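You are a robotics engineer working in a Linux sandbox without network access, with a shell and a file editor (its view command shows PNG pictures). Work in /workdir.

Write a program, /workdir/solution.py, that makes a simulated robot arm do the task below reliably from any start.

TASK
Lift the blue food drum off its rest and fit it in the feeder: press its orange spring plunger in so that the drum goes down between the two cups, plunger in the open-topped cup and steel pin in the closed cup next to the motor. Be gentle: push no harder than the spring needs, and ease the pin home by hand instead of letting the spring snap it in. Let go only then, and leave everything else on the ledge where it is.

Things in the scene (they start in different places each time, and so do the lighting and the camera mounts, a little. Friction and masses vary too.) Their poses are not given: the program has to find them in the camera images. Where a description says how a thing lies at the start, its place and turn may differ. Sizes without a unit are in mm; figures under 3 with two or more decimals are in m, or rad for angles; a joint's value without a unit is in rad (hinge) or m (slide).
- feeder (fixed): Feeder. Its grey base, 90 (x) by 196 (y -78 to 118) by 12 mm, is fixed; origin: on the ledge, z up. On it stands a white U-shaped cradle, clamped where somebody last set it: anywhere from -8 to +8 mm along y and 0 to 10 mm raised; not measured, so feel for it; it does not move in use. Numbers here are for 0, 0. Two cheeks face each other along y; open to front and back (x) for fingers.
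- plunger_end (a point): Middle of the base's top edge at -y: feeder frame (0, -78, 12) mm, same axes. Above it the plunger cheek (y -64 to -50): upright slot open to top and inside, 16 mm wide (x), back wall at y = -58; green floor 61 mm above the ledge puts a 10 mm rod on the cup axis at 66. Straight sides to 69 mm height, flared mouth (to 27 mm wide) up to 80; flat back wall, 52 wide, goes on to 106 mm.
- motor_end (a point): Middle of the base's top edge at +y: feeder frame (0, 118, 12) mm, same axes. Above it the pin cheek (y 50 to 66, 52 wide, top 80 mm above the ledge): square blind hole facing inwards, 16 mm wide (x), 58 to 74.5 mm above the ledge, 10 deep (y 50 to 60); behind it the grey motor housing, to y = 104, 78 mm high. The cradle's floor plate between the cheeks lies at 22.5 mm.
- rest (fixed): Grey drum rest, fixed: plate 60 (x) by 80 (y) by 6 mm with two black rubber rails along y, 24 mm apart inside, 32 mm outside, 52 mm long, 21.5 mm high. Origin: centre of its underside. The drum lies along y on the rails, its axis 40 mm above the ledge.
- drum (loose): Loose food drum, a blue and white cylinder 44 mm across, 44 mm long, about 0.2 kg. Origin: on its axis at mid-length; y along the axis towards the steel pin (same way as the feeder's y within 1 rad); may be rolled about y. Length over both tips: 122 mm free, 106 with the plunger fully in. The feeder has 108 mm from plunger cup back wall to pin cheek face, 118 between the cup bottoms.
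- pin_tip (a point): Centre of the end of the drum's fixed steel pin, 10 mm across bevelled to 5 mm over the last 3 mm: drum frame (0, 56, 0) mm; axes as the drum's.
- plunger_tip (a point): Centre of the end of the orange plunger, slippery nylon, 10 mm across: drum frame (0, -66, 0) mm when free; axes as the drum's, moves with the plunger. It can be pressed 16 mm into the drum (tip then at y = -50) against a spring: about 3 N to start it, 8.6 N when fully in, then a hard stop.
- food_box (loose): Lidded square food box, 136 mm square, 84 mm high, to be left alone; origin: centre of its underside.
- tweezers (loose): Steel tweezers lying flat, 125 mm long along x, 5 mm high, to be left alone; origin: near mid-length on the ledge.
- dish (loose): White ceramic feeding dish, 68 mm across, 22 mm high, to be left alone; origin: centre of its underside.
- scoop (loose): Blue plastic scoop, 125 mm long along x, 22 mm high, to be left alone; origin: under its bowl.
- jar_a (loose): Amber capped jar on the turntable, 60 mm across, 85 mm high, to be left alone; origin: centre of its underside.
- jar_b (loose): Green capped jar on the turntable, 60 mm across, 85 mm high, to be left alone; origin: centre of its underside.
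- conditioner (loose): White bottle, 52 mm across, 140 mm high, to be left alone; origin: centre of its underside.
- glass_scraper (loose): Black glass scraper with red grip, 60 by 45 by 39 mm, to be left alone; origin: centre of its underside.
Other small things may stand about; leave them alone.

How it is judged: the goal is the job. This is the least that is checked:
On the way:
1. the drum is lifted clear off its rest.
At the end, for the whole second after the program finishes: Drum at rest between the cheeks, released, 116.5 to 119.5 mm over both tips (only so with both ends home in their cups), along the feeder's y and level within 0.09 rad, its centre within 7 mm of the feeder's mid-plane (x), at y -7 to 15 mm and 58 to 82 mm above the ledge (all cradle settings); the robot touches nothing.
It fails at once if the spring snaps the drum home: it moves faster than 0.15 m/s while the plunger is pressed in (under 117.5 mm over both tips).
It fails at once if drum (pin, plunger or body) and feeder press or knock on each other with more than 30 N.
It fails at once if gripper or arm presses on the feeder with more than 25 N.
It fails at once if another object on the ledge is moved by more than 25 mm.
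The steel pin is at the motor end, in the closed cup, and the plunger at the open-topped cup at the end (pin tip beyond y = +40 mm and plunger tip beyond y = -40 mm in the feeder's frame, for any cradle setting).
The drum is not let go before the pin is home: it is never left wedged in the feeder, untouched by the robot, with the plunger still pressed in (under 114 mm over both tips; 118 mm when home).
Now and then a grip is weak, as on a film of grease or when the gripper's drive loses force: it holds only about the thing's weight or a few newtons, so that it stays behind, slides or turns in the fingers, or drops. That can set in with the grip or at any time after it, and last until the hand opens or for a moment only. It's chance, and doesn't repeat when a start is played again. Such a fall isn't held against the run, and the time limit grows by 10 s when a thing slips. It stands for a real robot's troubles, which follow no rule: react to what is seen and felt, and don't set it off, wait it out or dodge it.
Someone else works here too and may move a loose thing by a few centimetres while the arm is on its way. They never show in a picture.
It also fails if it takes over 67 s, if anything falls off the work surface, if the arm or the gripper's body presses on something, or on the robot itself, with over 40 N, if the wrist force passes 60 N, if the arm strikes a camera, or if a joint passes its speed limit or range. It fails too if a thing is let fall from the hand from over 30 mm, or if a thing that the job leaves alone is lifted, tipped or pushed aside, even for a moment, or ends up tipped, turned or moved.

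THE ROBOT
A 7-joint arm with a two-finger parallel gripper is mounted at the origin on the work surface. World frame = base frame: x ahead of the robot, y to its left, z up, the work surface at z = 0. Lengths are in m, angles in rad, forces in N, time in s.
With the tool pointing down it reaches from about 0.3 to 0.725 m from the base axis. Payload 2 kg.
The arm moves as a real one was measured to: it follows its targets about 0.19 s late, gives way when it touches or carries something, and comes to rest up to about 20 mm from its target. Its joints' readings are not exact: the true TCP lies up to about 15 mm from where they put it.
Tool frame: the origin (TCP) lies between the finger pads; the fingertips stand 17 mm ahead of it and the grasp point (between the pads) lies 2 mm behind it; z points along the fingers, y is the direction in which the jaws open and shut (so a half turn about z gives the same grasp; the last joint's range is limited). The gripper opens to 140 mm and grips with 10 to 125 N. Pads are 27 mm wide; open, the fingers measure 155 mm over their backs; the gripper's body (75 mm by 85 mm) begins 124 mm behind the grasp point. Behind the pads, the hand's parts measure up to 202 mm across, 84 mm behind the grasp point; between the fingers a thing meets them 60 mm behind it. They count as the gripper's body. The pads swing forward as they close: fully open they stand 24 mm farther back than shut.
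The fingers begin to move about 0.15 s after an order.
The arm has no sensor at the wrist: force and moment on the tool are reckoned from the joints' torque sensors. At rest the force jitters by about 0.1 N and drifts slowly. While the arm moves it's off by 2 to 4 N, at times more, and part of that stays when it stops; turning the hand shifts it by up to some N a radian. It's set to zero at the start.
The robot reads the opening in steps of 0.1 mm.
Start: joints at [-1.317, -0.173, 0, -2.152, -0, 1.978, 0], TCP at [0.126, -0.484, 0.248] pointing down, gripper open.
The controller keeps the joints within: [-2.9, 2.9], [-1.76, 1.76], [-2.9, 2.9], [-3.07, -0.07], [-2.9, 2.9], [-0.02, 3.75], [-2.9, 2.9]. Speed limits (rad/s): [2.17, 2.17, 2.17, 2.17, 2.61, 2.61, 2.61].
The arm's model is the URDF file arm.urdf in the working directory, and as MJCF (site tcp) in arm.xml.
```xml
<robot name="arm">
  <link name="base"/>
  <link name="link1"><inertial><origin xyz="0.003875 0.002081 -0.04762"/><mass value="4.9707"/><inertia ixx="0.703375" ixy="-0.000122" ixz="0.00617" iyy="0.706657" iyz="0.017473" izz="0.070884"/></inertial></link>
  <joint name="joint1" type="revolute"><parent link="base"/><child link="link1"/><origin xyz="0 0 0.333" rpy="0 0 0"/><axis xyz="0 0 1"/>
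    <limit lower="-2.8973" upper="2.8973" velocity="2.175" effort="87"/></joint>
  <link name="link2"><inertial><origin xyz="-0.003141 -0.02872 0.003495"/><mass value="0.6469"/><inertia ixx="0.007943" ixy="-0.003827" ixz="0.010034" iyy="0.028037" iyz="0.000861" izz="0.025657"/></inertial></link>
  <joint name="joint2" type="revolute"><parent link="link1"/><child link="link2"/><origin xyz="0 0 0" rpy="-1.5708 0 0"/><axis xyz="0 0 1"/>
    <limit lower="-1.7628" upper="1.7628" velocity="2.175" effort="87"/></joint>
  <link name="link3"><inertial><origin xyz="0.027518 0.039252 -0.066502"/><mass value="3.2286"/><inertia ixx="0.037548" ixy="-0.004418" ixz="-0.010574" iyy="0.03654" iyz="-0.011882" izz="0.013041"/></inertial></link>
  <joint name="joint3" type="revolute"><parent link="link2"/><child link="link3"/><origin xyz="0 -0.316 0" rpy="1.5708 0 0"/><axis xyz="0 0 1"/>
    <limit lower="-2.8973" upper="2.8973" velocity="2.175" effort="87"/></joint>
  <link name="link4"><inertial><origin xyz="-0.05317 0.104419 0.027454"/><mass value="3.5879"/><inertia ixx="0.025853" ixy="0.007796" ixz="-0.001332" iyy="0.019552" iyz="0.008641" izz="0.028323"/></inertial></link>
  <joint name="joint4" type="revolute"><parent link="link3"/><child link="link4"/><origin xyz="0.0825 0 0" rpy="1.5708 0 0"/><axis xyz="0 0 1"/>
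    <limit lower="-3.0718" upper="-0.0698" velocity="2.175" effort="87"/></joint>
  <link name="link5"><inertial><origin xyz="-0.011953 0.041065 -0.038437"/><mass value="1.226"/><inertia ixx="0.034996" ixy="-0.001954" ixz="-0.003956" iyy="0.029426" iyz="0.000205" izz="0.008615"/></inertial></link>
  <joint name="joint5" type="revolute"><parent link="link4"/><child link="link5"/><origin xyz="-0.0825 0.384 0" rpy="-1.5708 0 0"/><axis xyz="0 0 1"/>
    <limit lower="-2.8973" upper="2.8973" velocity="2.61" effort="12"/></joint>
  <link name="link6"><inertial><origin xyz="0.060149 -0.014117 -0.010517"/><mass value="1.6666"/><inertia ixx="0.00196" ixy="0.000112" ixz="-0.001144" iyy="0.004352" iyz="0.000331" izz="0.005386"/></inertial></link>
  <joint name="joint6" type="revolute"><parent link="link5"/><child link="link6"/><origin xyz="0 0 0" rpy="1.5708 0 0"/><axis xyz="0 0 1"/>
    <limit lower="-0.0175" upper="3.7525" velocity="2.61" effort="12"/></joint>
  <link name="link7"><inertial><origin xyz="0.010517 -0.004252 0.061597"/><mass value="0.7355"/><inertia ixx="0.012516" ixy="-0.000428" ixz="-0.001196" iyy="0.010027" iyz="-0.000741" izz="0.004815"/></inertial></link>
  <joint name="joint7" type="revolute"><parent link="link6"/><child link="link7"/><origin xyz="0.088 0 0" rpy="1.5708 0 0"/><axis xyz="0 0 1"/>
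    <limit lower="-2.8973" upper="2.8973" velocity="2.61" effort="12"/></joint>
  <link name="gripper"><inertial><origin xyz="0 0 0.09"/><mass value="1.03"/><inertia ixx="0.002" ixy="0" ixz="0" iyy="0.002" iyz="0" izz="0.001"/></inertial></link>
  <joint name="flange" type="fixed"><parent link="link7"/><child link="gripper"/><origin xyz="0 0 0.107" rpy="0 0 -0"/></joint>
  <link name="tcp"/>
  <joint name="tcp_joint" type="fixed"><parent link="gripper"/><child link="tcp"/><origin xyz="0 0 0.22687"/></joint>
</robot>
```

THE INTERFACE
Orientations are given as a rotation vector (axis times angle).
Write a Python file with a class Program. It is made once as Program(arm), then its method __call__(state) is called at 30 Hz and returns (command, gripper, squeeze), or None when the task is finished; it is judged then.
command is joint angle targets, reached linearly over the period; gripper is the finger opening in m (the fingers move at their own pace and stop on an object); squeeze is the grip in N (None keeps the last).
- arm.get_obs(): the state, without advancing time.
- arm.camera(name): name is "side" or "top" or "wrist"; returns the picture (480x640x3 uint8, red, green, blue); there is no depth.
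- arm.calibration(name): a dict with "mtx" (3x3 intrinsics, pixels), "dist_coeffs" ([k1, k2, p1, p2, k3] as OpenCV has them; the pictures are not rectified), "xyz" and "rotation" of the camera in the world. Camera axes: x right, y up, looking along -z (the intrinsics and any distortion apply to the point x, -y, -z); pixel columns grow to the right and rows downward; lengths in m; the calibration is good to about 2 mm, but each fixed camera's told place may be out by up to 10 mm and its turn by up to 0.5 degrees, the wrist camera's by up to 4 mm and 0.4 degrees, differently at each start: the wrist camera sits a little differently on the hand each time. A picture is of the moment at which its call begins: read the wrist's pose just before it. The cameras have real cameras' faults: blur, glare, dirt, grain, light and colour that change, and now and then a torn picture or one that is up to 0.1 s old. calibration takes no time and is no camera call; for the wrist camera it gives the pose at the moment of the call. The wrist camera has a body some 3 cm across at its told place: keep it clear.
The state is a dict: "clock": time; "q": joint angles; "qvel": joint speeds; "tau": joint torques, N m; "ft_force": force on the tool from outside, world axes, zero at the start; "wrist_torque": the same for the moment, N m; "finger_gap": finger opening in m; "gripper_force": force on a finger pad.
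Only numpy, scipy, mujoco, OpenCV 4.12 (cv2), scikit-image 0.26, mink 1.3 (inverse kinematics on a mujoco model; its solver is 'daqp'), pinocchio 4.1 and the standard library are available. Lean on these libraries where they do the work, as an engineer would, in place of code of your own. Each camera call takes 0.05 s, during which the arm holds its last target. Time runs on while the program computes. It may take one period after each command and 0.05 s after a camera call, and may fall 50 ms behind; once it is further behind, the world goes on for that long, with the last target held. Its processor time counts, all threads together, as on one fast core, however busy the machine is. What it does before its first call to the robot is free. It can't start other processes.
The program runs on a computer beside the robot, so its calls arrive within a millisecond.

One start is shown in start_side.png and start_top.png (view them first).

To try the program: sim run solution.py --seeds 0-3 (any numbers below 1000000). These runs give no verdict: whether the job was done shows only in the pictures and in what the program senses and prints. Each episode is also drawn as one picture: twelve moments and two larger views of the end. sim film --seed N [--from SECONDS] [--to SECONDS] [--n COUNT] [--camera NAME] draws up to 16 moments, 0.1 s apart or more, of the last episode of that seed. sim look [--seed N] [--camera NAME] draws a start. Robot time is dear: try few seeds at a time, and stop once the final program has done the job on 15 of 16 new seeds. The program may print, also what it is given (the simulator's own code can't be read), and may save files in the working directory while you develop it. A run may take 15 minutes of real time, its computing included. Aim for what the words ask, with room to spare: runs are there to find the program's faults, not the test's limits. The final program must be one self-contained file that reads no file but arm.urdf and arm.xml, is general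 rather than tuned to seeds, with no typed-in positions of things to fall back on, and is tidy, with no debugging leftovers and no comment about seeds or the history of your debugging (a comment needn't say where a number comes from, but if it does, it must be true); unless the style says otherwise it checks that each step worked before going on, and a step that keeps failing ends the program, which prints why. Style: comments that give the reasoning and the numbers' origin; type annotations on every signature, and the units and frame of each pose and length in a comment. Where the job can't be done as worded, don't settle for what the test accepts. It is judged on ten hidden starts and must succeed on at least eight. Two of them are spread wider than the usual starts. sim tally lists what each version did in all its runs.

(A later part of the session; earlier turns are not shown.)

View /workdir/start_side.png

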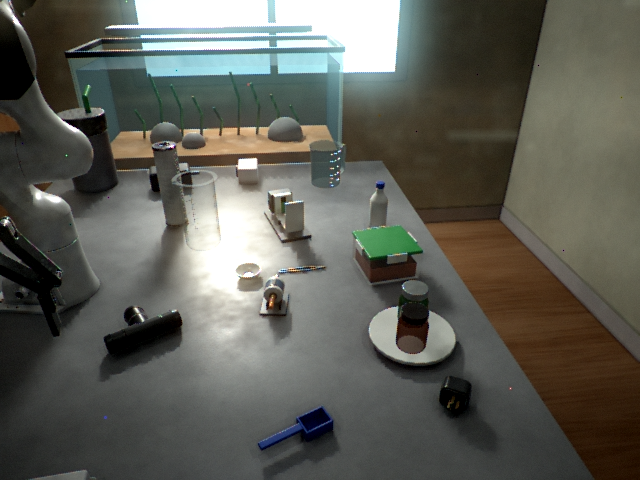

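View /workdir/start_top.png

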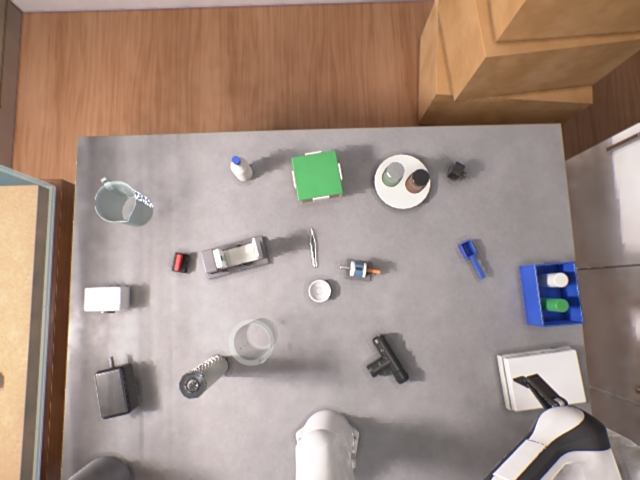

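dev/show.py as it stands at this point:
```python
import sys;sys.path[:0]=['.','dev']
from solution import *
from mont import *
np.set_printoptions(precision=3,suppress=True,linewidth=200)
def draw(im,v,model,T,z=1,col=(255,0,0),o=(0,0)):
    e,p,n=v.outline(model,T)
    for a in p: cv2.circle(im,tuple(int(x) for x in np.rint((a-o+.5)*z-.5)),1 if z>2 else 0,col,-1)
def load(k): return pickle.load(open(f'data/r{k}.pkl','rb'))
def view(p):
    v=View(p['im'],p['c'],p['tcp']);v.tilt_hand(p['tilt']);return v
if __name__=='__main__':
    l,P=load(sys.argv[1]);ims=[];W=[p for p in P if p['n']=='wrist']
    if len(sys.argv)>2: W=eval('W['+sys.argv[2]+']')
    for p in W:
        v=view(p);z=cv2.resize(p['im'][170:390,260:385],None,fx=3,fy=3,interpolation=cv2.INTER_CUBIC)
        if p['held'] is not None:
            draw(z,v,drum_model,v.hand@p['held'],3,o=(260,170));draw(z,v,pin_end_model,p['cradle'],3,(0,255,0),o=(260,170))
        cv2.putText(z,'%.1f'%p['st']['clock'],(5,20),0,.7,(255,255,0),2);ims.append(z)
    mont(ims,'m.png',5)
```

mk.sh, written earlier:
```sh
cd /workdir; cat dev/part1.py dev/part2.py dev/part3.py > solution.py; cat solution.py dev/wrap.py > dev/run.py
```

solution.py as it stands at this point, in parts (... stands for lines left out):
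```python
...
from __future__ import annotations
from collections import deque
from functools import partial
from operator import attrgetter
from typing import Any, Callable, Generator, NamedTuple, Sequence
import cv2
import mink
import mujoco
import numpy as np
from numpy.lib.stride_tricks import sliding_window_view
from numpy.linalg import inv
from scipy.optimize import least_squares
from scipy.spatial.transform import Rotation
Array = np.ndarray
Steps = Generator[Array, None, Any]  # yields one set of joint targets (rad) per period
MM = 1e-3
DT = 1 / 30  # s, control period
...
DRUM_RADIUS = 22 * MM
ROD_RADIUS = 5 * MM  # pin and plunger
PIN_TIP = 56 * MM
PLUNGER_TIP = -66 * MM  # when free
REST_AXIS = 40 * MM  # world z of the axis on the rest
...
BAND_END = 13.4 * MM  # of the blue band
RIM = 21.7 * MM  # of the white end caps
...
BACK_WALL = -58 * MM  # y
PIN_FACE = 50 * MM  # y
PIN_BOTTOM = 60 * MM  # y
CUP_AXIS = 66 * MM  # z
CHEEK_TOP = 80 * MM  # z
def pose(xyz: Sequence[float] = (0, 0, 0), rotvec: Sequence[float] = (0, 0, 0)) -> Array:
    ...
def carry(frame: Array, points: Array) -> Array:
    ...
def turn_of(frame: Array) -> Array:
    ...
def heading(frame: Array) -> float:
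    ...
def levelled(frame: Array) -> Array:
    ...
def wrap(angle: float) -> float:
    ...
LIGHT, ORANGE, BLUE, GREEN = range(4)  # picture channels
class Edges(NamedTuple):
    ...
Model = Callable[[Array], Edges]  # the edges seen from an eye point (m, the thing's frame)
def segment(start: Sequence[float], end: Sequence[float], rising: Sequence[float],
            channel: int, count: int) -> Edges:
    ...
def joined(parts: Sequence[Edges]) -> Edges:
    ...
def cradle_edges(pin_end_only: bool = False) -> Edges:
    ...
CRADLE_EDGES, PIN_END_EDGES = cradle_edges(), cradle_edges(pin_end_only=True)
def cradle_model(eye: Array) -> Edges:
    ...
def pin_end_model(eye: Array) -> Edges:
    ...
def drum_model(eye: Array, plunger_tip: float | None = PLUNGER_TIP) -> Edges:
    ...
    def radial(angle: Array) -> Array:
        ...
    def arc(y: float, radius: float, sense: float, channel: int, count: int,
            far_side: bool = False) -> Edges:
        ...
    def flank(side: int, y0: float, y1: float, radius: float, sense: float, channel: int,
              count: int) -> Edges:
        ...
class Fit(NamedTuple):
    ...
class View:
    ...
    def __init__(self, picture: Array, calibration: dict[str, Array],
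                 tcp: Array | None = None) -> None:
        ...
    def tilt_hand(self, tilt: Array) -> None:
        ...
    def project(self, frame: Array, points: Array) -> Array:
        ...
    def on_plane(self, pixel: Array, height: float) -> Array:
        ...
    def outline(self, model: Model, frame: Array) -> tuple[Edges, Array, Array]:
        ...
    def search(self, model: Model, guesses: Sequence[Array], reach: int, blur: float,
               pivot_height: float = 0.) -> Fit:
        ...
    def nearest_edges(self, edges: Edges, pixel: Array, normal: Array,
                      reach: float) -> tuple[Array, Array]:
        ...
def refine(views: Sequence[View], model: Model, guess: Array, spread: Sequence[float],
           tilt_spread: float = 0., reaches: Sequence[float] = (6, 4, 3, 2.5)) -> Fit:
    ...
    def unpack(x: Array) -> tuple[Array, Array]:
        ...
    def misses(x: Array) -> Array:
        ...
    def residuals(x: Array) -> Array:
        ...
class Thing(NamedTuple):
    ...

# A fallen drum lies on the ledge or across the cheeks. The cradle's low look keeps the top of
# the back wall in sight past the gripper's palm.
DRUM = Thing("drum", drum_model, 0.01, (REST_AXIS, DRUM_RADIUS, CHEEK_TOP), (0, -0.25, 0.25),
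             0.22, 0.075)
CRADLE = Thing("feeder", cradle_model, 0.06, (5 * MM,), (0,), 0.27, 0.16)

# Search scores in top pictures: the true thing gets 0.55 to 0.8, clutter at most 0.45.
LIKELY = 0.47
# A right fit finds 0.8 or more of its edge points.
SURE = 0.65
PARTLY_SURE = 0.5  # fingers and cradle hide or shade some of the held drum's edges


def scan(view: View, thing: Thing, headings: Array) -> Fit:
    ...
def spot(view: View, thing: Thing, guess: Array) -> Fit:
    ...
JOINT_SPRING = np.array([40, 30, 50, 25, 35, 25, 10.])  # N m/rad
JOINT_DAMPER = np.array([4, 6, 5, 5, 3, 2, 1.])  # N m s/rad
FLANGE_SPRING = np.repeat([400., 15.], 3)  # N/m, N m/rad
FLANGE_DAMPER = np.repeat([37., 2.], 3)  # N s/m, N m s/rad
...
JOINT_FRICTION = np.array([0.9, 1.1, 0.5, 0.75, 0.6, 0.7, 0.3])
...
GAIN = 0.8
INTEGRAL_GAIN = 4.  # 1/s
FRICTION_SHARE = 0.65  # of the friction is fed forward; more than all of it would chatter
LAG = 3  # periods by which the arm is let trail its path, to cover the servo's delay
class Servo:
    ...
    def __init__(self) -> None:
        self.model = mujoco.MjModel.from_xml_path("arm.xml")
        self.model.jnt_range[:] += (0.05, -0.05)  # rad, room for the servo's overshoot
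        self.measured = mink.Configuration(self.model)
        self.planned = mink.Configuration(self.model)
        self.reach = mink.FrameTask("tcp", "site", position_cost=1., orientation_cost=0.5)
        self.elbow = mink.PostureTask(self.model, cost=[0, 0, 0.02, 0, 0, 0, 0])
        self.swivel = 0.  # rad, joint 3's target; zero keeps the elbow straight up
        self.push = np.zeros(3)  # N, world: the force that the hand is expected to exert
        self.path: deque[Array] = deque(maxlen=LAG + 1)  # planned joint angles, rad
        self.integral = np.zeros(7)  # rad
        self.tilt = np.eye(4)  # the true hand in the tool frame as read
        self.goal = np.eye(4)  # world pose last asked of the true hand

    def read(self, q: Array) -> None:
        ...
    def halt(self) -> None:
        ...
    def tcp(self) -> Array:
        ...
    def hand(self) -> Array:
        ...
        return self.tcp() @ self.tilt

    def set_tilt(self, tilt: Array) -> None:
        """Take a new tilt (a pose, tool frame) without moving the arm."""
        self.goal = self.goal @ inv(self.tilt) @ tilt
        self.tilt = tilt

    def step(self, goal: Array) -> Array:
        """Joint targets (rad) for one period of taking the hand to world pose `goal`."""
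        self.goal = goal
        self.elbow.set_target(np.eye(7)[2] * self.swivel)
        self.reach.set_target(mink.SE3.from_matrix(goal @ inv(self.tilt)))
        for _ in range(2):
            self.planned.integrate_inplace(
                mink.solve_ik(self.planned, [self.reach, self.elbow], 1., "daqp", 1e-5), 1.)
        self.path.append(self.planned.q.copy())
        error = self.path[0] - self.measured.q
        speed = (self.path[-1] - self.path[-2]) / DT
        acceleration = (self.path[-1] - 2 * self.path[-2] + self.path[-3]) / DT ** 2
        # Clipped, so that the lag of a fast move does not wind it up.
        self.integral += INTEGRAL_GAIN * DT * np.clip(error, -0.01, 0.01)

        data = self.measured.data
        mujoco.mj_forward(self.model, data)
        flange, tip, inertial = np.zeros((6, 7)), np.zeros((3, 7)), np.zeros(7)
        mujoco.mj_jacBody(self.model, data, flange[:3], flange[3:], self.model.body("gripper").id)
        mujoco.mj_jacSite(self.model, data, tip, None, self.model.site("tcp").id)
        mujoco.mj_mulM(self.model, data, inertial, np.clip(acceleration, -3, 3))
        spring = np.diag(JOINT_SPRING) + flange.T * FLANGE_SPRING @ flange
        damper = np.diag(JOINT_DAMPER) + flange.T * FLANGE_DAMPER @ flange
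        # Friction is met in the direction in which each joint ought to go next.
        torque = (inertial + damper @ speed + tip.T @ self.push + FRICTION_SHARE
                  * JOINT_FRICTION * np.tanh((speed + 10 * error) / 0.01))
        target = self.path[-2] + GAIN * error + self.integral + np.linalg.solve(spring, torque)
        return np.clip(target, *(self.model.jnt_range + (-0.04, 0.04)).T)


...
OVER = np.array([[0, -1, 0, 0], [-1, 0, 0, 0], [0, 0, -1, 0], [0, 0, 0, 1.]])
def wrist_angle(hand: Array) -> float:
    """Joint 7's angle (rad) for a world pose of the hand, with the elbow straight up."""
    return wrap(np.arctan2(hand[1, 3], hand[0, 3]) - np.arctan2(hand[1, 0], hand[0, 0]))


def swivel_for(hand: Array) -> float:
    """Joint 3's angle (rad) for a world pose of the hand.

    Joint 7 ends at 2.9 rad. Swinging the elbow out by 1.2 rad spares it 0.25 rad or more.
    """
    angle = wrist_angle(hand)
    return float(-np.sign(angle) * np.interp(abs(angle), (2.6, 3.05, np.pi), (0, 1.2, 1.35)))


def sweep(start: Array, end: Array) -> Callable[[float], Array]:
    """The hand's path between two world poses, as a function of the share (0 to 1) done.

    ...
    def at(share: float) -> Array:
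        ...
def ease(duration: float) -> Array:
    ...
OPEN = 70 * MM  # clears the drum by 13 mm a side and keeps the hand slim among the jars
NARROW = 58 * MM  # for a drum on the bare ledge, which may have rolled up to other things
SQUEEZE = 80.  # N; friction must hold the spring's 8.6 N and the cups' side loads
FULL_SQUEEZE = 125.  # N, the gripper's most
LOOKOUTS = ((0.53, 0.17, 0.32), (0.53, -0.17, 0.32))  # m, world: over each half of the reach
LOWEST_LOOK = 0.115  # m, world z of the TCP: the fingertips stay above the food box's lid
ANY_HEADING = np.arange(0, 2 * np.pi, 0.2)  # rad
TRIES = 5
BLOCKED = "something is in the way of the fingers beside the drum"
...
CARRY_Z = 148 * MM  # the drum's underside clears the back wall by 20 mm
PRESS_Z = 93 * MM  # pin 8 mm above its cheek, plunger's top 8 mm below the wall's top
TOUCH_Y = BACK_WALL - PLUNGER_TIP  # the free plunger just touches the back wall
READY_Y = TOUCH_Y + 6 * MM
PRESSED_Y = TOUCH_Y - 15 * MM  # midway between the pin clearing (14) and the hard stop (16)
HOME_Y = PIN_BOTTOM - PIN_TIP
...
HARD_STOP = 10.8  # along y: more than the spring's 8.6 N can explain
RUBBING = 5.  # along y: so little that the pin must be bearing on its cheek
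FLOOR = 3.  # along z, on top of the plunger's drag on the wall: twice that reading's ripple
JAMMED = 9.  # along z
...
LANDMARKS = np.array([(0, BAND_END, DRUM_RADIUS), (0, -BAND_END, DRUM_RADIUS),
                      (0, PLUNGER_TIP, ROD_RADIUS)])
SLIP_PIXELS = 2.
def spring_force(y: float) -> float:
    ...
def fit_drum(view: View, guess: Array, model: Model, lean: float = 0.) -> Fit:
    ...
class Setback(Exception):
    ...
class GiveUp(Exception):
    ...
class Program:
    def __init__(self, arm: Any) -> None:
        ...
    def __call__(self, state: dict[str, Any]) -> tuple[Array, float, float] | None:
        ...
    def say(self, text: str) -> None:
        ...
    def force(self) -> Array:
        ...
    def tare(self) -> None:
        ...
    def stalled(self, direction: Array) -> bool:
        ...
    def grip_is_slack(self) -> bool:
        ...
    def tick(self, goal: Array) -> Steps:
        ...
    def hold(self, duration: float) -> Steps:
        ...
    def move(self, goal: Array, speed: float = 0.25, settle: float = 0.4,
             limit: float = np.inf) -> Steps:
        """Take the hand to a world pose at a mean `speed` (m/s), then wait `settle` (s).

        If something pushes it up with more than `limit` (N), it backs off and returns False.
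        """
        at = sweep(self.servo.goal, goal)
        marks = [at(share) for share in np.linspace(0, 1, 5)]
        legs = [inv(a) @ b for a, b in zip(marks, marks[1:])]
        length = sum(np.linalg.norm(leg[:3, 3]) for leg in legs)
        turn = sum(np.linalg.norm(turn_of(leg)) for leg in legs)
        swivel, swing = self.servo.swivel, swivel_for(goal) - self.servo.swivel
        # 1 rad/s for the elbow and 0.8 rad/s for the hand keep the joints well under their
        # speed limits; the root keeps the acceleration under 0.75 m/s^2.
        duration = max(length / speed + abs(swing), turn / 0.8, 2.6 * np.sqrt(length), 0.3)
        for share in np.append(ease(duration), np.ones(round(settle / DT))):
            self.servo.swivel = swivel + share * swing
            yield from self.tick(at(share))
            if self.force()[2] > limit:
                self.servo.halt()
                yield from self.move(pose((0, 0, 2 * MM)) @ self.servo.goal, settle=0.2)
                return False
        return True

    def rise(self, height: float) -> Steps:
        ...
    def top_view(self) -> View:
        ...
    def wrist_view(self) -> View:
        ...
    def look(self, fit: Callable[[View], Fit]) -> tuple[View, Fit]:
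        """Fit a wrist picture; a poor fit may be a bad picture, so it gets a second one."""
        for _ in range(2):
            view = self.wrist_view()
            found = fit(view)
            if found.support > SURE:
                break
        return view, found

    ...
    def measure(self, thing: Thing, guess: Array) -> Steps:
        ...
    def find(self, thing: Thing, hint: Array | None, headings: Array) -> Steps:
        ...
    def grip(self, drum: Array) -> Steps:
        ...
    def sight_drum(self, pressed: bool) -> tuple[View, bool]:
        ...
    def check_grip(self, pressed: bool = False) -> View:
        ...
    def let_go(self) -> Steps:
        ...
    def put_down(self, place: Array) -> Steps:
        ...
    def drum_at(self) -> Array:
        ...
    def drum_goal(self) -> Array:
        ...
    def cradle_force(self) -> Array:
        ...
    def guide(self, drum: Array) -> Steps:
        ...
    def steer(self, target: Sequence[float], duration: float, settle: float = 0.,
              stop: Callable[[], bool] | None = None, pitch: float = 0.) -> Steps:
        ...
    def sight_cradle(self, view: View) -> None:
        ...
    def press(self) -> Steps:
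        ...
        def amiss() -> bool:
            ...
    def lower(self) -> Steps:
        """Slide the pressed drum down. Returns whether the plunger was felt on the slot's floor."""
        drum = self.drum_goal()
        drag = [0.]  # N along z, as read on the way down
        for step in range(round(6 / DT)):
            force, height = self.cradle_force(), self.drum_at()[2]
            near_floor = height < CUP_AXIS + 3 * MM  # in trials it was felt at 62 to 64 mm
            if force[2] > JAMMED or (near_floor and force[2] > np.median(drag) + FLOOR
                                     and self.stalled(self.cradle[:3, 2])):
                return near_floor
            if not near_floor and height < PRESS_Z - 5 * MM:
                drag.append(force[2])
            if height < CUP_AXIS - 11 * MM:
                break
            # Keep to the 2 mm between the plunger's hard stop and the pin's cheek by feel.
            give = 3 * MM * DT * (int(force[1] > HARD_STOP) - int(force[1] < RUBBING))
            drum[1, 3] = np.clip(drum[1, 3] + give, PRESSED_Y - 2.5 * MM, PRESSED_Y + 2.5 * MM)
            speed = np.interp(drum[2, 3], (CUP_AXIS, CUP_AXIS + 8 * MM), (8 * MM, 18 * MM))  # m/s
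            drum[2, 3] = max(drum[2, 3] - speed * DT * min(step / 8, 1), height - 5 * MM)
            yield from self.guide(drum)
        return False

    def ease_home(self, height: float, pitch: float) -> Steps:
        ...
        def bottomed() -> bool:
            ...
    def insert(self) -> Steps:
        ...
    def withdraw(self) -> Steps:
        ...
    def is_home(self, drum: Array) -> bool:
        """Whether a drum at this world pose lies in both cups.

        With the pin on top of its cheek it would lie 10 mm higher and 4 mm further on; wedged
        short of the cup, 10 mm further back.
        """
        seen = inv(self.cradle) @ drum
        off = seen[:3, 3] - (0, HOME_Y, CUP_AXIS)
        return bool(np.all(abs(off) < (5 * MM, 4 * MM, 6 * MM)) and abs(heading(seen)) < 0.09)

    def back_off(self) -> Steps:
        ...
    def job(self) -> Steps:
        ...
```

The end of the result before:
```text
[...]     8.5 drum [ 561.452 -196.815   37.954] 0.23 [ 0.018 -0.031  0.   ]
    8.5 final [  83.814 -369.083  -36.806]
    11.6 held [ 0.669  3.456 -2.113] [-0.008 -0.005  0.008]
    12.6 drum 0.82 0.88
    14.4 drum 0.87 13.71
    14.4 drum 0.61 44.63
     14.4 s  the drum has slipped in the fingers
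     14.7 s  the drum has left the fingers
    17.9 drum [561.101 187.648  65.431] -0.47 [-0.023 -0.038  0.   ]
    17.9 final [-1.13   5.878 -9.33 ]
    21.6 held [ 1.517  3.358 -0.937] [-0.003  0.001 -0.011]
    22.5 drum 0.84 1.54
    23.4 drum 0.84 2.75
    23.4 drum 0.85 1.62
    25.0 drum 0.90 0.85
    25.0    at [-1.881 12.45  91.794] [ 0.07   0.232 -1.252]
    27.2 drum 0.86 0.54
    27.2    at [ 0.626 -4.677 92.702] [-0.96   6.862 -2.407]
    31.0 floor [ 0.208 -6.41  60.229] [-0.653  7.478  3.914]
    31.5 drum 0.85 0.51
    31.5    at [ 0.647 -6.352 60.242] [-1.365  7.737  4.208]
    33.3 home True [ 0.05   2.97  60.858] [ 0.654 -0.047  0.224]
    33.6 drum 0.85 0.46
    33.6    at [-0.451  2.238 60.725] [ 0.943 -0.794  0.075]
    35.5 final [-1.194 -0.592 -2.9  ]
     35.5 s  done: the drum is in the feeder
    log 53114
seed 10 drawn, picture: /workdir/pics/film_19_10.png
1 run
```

```bash
cd /workdir; python - <<'E'
import sys;sys.path[:0]=['.','dev']
from show import *
lim=np.array([2.17]*4+[2.61]*3)
for k in (47868,53114):
    l,P=load(k);print(k,[(p['n'][0],round(p['st']['clock'],1)) for p in P])
    for x in l[::2]:
        r=abs(x['st']['qvel'])/lim
        if r.max()>.55: print('%.2f'%x['st']['clock'],x['st']['qvel'],x['st']['q'],x['goal'][:3,3])
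mont([p['im'] for p in P[8:17]],'m.png')
E
```

View /workdir/m.png

View /workdir/pics/film_18_8.png

```text
47868 [('t', 0.0), ('w', 4.1), ('w', 5.5), ('w', 7.8), ('w', 9.1), ('w', 11.2), ('w', 12.0), ('w', 13.1), ('w', 15.3), ('w', 15.6), ('w', 16.6), ('w', 24.0), ('w', 25.6), ('w', 28.1), ('w', 28.9), ('w', 30.1), ('w', 35.5), ('w', 37.1), ('w', 39.3), ('w', 42.9), ('w', 45.4), ('w', 47.2)]
23.02 [ 1.384  0.129 -1.224 -0.074 -0.622  0.063 -0.127] [-0.606 -0.439  0.519 -2.408  0.226  1.974 -2.878] [ 0.415 -0.011  0.221]
23.08 [ 1.646  0.129 -1.423 -0.087 -0.664  0.108 -0.002] [-0.503 -0.43   0.43  -2.413  0.181  1.98  -2.881] [ 0.414 -0.011  0.22 ]
23.15 [ 1.553  0.116 -1.321 -0.105 -0.545  0.113  0.01 ] [-0.394 -0.422  0.337 -2.42   0.14   1.987 -2.881] [ 0.413 -0.01   0.22 ]
23.22 [ 1.233  0.112 -1.043 -0.112 -0.412  0.1    0.059] [-0.301 -0.414  0.257 -2.427  0.109  1.995 -2.879] [ 0.412 -0.01   0.22 ]
27.29 [-1.214  0.164  1.205 -0.012  0.     0.203 -0.001] [-0.448 -0.05   0.482 -2.618 -0.021  2.558 -2.846] [0.425 0.001 0.036]
29.33 [ 1.548 -0.258 -1.638  0.011  0.036 -0.296  0.001] [-0.618 -0.038  0.639 -2.629 -0.036  2.588 -2.846] [0.425 0.001 0.058]
29.40 [ 1.781 -0.424 -1.934  0.034  0.03  -0.499  0.   ] [-0.505 -0.061  0.517 -2.628 -0.033  2.562 -2.846] [0.425 0.001 0.071]
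29.47 [ 1.829 -0.525 -1.969  0.116  0.022 -0.647  0.   ] [-0.384 -0.093  0.387 -2.623 -0.031  2.523 -2.846] [0.425 0.001 0.086]
29.53 [ 1.85  -0.577 -1.955  0.203  0.007 -0.732  0.002] [-0.262 -0.13   0.256 -2.612 -0.03   2.477 -2.846] [0.425 0.001 0.101]
29.60 [ 1.787 -0.585 -1.671  0.246 -0.003 -0.761 -0.172] [-0.139 -0.169  0.131 -2.597 -0.03   2.426 -2.85 ] [0.425 0.001 0.115]
29.67 [ 1.247 -0.549 -0.849  0.237 -0.    -0.738 -0.002] [-0.036 -0.207  0.046 -2.581 -0.03   2.376 -2.855] [0.425 0.001 0.129]
30.72 [-1.248 -0.003  1.218  0.111  0.478 -0.053 -0.04 ] [-0.258 -0.305  0.286 -2.507  0.068  2.2   -2.844] [0.431 0.007 0.16 ]
30.78 [-1.342 -0.059  1.353  0.123  0.541 -0.076 -0.001] [-0.345 -0.307  0.372 -2.499  0.102  2.196 -2.846] [0.432 0.009 0.16 ]
30.85 [-1.422 -0.143  1.452  0.12   0.618 -0.097 -0.002] [-0.437 -0.314  0.465 -2.491  0.14   2.19  -2.846] [0.434 0.011 0.16 ]
30.92 [-1.489 -0.249  1.504  0.109  0.691 -0.125  0.   ] [-0.534 -0.327  0.564 -2.483  0.184  2.183 -2.846] [0.435 0.012 0.16 ]
30.98 [-1.525 -0.36   1.508  0.105  0.755 -0.162 -0.   ] [-0.635 -0.347  0.665 -2.476  0.232  2.173 -2.846] [0.437 0.014 0.16 ]
32.52 [ 0.394  0.15  -0.222  0.138 -0.079  0.027  1.454] [-0.324 -0.075  0.489 -2.263  0.071  2.18  -1.104] [0.499 0.101 0.161]
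32.58 [ 0.402  0.142 -0.227  0.137 -0.077  0.025  1.467] [-0.298 -0.065  0.474 -2.253  0.066  2.182 -1.007] [0.502 0.106 0.161]
32.65 [ 0.4    0.137 -0.236  0.132 -0.077  0.03   1.471] [-0.271 -0.055  0.458 -2.244  0.061  2.183 -0.909] [0.505 0.111 0.161]
32.72 [ 0.389  0.135 -0.247  0.133 -0.075  0.034  1.468] [-0.245 -0.046  0.442 -2.236  0.056  2.186 -0.811] [0.508 0.117 0.161]
32.78 [ 0.378  0.138 -0.253  0.138 -0.072  0.036  1.462] [-0.219 -0.037  0.426 -2.227  0.051  2.188 -0.713] [0.51  0.122 0.161]
32.85 [ 0.369  0.141 -0.254  0.141 -0.072  0.038  1.458] [-0.194 -0.028  0.409 -2.217  0.047  2.191 -0.615] [0.513 0.128 0.161]
32.92 [ 0.37   0.15  -0.249  0.146 -0.069  0.035  1.458] [-0.17  -0.019  0.392 -2.208  0.042  2.193 -0.518] [0.516 0.134 0.161]
32.98 [ 0.378  0.151 -0.243  0.152 -0.072  0.032  1.462] [-0.145 -0.009  0.375 -2.198  0.037  2.195 -0.421] [0.518 0.139 0.161]
33.05 [ 0.392  0.151 -0.233  0.154 -0.073  0.033  1.468] [-0.119  0.002  0.36  -2.188  0.032  2.197 -0.323] [0.521 0.145 0.161]
33.12 [ 0.405  0.147 -0.228  0.155 -0.075  0.025  1.473] [-0.092  0.011  0.344 -2.177  0.027  2.199 -0.225] [0.523 0.151 0.161]
33.18 [ 0.414  0.138 -0.23   0.155 -0.079  0.02   1.47 ] [-0.065  0.021  0.329 -2.167  0.022  2.201 -0.127] [0.525 0.156 0.161]
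33.25 [ 0.414  0.128 -0.232  0.153 -0.078  0.006  1.457] [-0.037  0.03   0.314 -2.157  0.017  2.202 -0.029] [0.528 0.162 0.161]
53114 [('t', 0.0), ('w', 3.6), ('w', 5.0), ('w', 7.2), ('w', 8.5), ('w', 10.7), ('w', 11.6), ('w', 12.6), ('w', 14.4), ('w', 14.4), ('w', 16.4), ('w', 17.9), ('w', 18.2), ('w', 20.0), ('w', 20.7), ('w', 21.6), ('w', 22.5), ('w', 23.4), ('w', 23.5), ('w', 25.0), ('w', 27.2), ('w', 31.5), ('w', 33.6), ('w', 35.5)]
19.12 [-0.116 -0.114  0.001 -0.6    1.494  0.868 -1.436] [ 0.255  0.149 -0.001 -2.262  0.285  2.569  2.08 ] [0.561 0.183 0.081]
19.18 [-0.071 -0.056  0.003 -0.496  1.785  0.741 -1.696] [ 0.249  0.143 -0.    -2.299  0.394  2.623  1.976] [0.561 0.185 0.077]
19.25 [-0.034  0.01   0.    -0.373  1.991  0.565 -1.888] [ 0.245  0.142 -0.    -2.328  0.521  2.667  1.856] [0.561 0.186 0.072]
19.32 [-0.006  0.04  -0.    -0.273  2.026  0.376 -1.917] [ 0.244  0.143 -0.001 -2.35   0.656  2.698  1.728] [0.562 0.187 0.069]
19.38 [-0.002  0.073 -0.    -0.18   1.866  0.202 -1.783] [ 0.244  0.147 -0.001 -2.365  0.786  2.717  1.604] [0.562 0.188 0.066]
19.45 [-0.044  0.104  0.004 -0.083  1.573 -0.021 -1.535] [ 0.243  0.153 -0.    -2.374  0.901  2.724  1.493] [0.562 0.189 0.064]
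22.85 [ 0.08   0.208 -0.     0.52  -1.552 -0.468  1.141] [ 0.213 -0.009  0.    -2.336  0.648  2.542  1.7  ] [0.564 0.193 0.156]
22.92 [ 0.162  0.318  0.002  0.743 -1.975 -0.715  1.469] [ 0.221  0.008  0.    -2.293  0.529  2.503  1.789] [0.565 0.193 0.156]
22.98 [ 0.259  0.424  0.007  0.906 -1.995 -0.912  1.47 ] [ 0.235  0.033  0.    -2.238  0.394  2.448  1.889] [0.566 0.193 0.156]
23.05 [ 0.334  0.5    0.01   0.969 -1.756 -1.005  1.244] [ 0.255  0.064  0.001 -2.175  0.268  2.384  1.98 ] [0.566 0.192 0.156]
23.12 [ 0.362  0.527 -0.002  0.93  -1.436 -0.996  0.95 ] [ 0.279  0.098  0.001 -2.111  0.162  2.316  2.053] [0.567 0.192 0.156]
```

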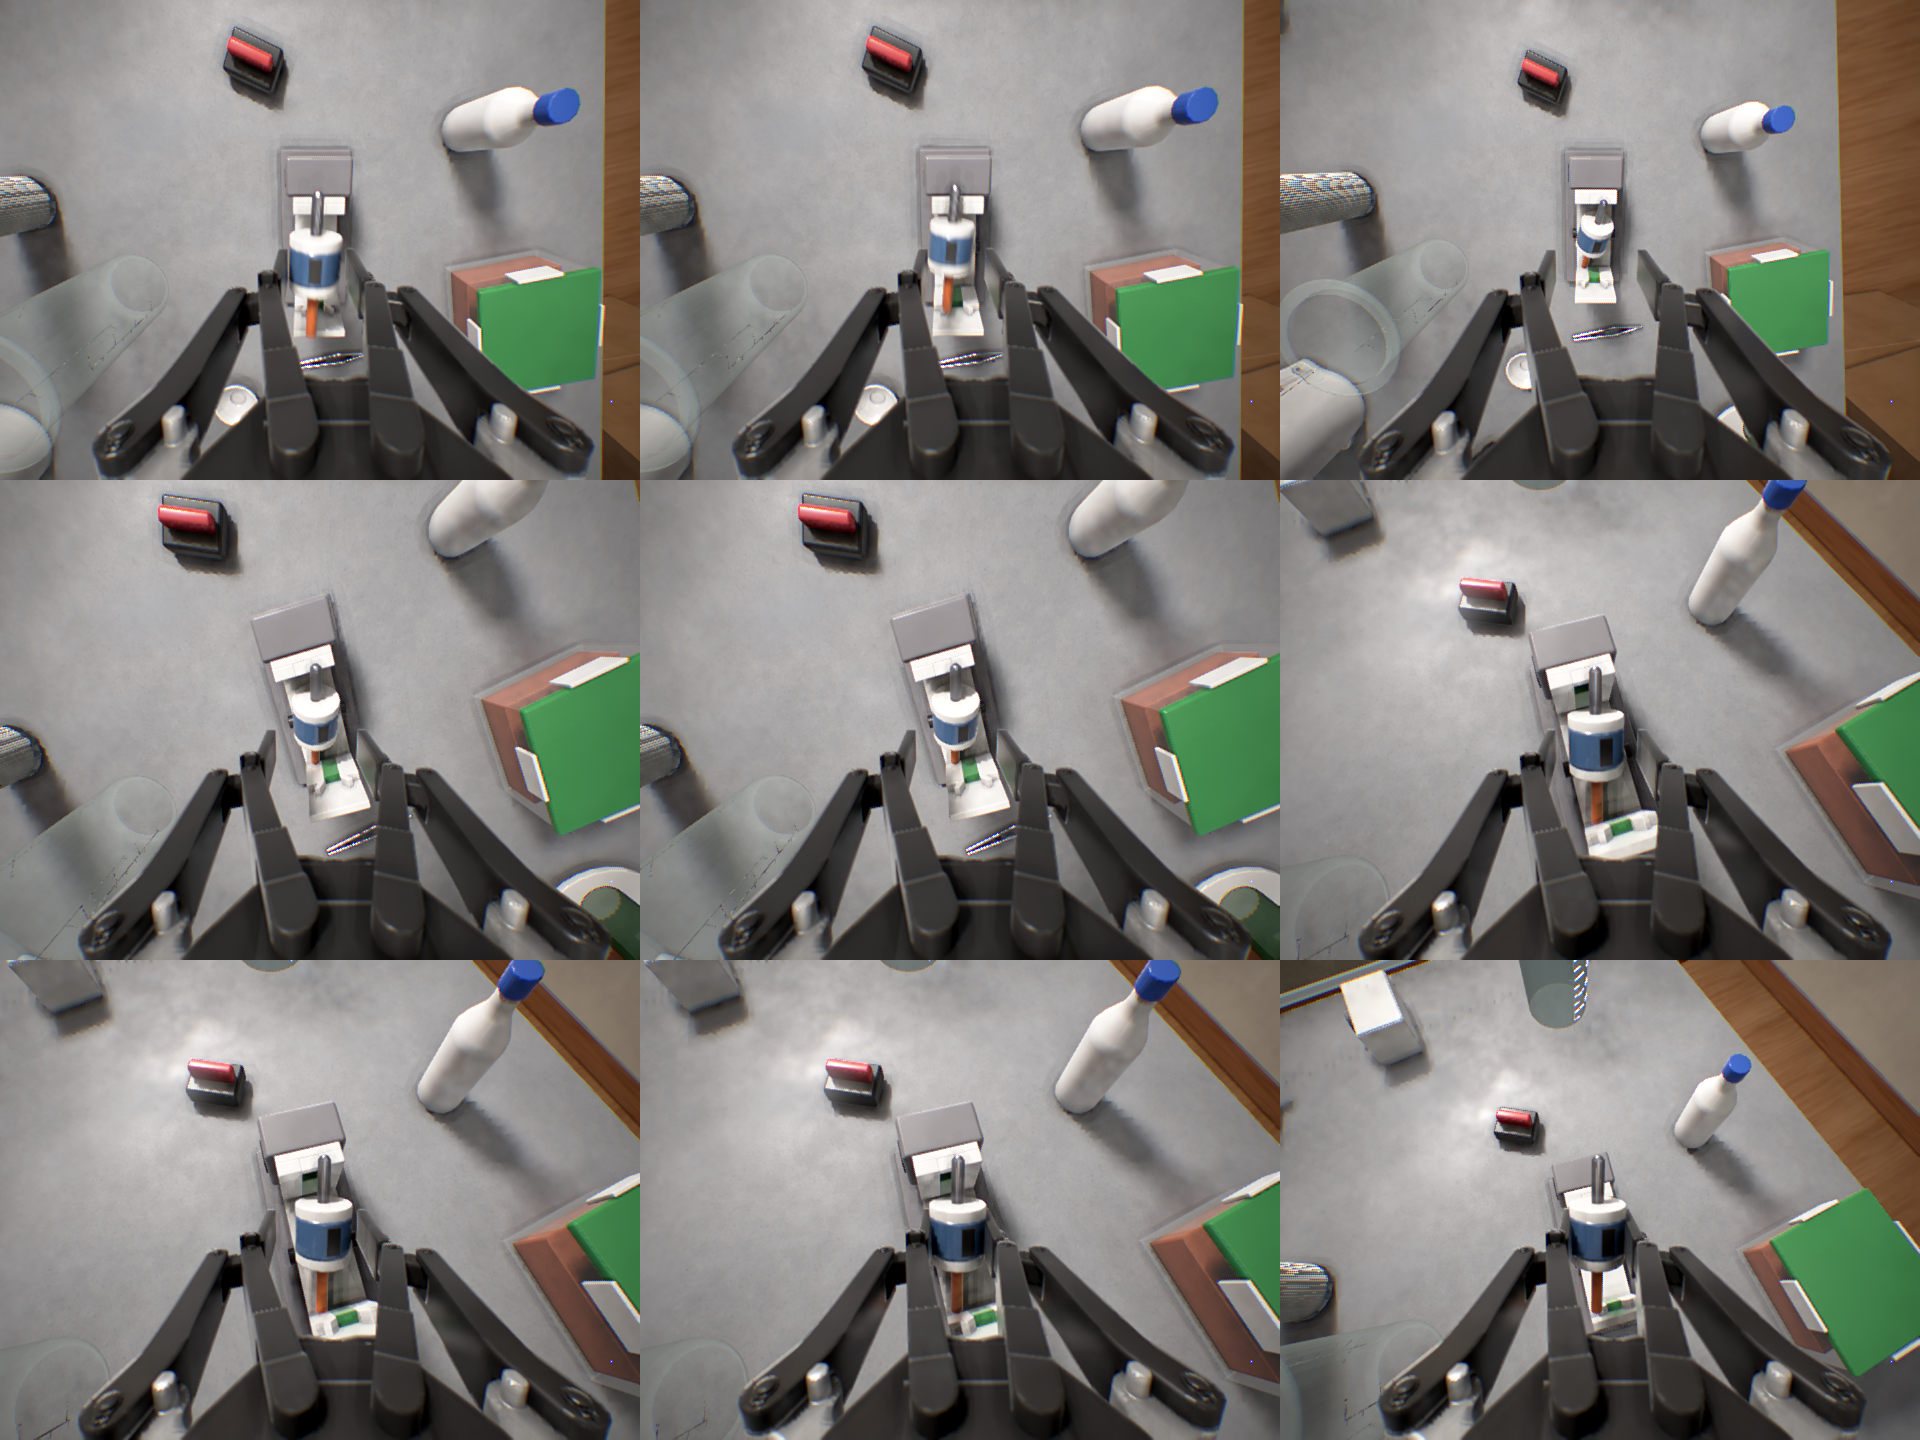

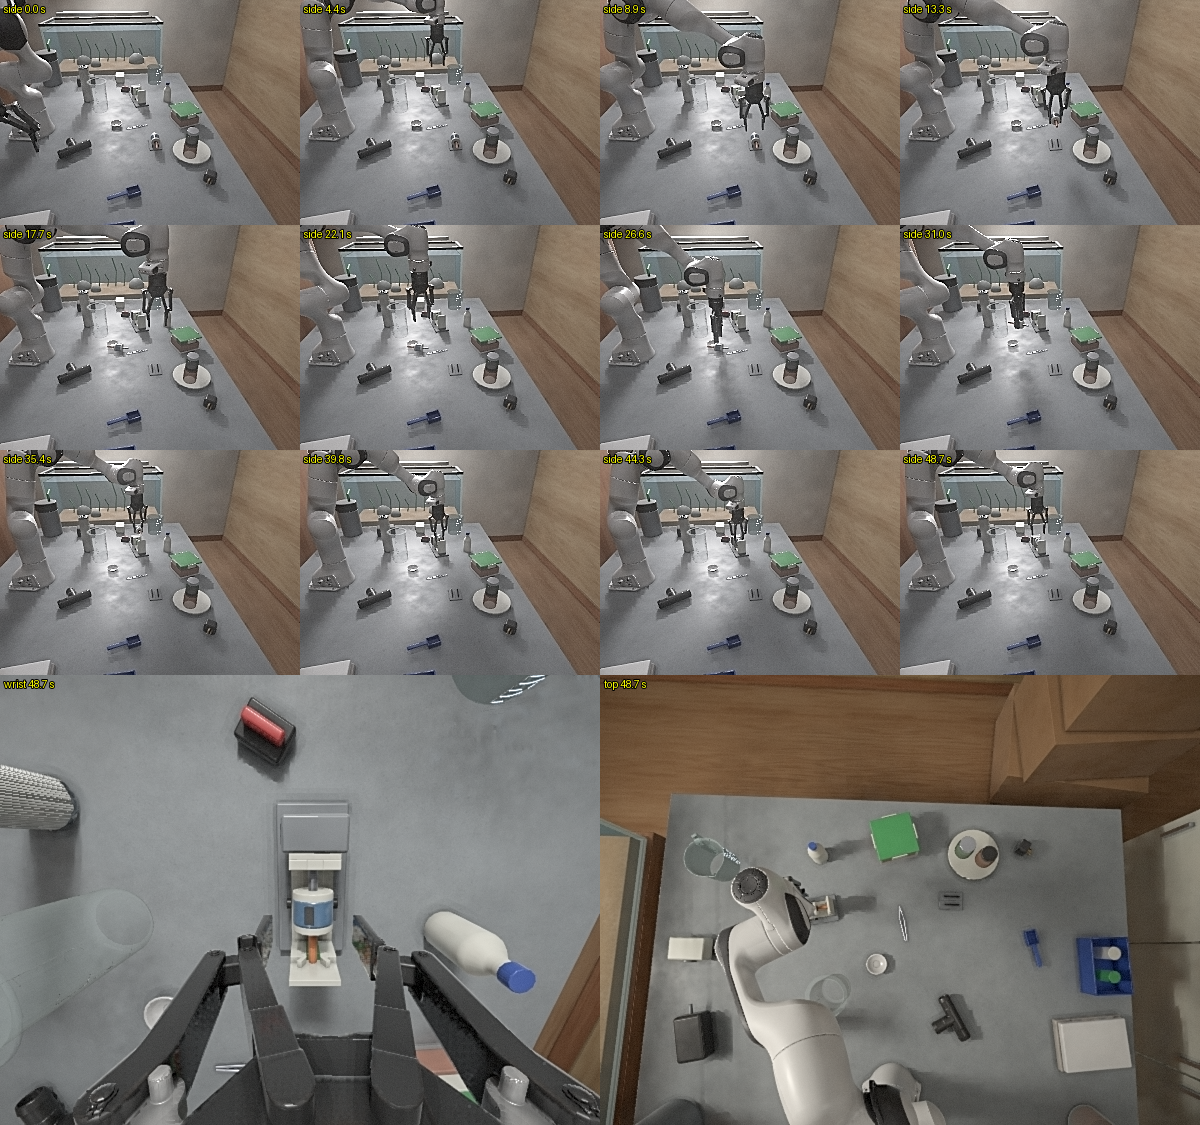

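```bash
cd /workdir; python - <<'E'
def edit(f,pairs):
    s=open(f).read()
    for a,b in pairs:
        assert s.count(a)==1,(f,a); s=s.replace(a,b)
    open(f,'w').write(s)
edit('dev/part2.py',[
("        self.model.jnt_range[:] += (0.05, -0.05)  # rad, room for the servo's overshoot\n",""),
('''        for _ in range(2):
            self.planned.integrate_inplace(
                mink.solve_ik(self.planned, [self.reach, self.elbow], 1., "daqp", 1e-5), 1.)
        self.path.append(self.planned.q.copy())
''','''        for _ in range(2):
            self.planned.integrate_inplace(mink.solve_ik(
                self.planned, [self.reach, self.elbow], 1., "daqp", 1e-5, limits=[]), 1.)
        # The ranges are applied afterwards: within the solver, joint 7's would set the elbow
        # swinging too fast. This way the hand's turn merely falls short.
        self.path.append(self.within_range(self.planned.q, 0.11))
'''),
("np.clip(target, *(self.model.jnt_range + (-0.04, 0.04)).T)","self.within_range(target, 0.06)"),
('''    def step(self''','''    def within_range(self, q: Array, margin: float) -> Array:
        """Joint angles (rad) kept `margin` (rad) inside their ranges."""
        return np.clip(q, *(self.model.jnt_range + (margin, -margin)).T)

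    def step(self'''),
('''    Joint 7 ends at 2.9 rad. Swinging the elbow out by 1.2 rad spares it 0.25 rad or more.
    """
    angle = wrist_angle(hand)
    return float(-np.sign(angle) * np.interp(abs(angle), (2.6, 3.05, np.pi), (0, 1.2, 1.35)))''','''    Joint 7 ends at 2.9 rad. Near the ledge, swinging the elbow out by 1.2 rad spares it about
    0.25 rad at 0.48 m from the base and more further out; nearer in, it does not help.
    """
    angle, radius = wrist_angle(hand), np.hypot(*hand[:2, 3])
    return float(-np.sign(angle) * np.interp(abs(angle), (2.6, 3.), (0, 1.2))
                 * np.interp(radius, (0.44, 0.48), (0, 1)))'''),
("the true thing gets 0.55 to 0.8, clutter at most 0.45.","but for glare, the true thing got 0.55 or more, clutter under 0.45."),
])
edit('dev/part3.py',[
('''        # 1 rad/s for the elbow and 0.8 rad/s for the hand keep the joints well under their
        # speed limits; the root keeps the acceleration under 0.75 m/s^2.
        duration = max(length / speed + abs(swing), turn / 0.8, 2.6 * np.sqrt(length), 0.3)
''','''        lean = np.linalg.norm(goal[:3, 2] - self.servo.goal[:3, 2])
        # The rates (rad/s) keep the joints well under their speed limits; leaning the hand turns
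        # its wrist joints some three times as far. The root keeps to 0.75 m/s^2.
        duration = max(length / speed + abs(swing) / 0.9, turn / 0.8 + lean / 0.5,
                       2.6 * np.sqrt(length), 0.3)
'''),
('''        off = seen[:3, 3] - (0, HOME_Y, CUP_AXIS)
''','''        off = seen[:3, 3] - (0, HOME_Y, CUP_AXIS - 2 * MM)  # let go, the pin sinks in its cup
'''),
('''        return bool(np.all(abs(off) < (5 * MM, 4 * MM, 6 * MM)) and abs(heading(seen)) < 0.09)''','''        aligned = seen[1, 1] > np.cos(0.09)
        return bool(aligned and np.all(abs(off) < (5 * MM, 4 * MM, 6 * MM)))'''),
("in trials it was felt at 62 to 64 mm","in trials it was felt at 60 to 65 mm"),
])
E
sh dev/mk.sh; awk 'length>100{print FILENAME": "FNR": "$0}' solution.py
cat > dev/kin.py <<'E'
from show import *
# kinematic check of planned joint speeds over extreme layouts (ideal tracking)
rng=np.random.default_rng(0);lim=np.array([2.17]*4+[2.61]*3);out=[]
for i in range(60):
    p=Program(None);s=p.servo;s.read(np.array([-1.317,-.173,0,-2.152,0,1.978,0]));p.state={'finger_gap':.07};p.forces.append(np.zeros(3))
    sg=rng.choice([-1,1]);F=pose((rng.uniform(.4,.65),sg*rng.uniform(.05,.33),0),(0,0,rng.uniform(-.55,.55)));D=pose((rng.uniform(.4,.65),-sg*rng.uniform(.08,.35),0),(0,0,heading(F)+rng.choice([-1,1])*rng.uniform(.5,1)))
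    v=0;err=[]
    for T,z,sp in((F,.27,.33),(F,.17,.12),(D,.22,.33),(D,.115,.12),(D,.037,.05),(D,.155,.25),(F,.155,.25),(F,.07,.05)):
        for _ in p.move(T@pose((0,0,z))@OVER,sp):
            v=max(v,(abs(s.path[-1]-s.path[-2])/DT/lim).max());s.read(s.path[-1])
        e=inv(s.goal)@s.hand();err.append((np.linalg.norm(e[:3,3])*1e3,abs(turn_of(e)[2])))
    err=np.array(err);out.append((v,err[:,0].max(),err[4,1],err[7,1],wrist_angle(D@OVER),np.hypot(*D[:2,3])))
out=np.array(out);print(out.max(0));print(out[(out[:,2]>.02)|(out[:,0]>.7)|(abs(out[:,4])>2.7)])
E
python dev/kin.py 2>&1 | tail -20
```

```text
[0.685 0.    0.    0.    3.048 0.696]
[[ 0.478  0.     0.     0.     3.048  0.607]
 [ 0.526  0.     0.     0.    -3.12   0.561]
 [ 0.526  0.     0.     0.     2.804  0.653]]
```

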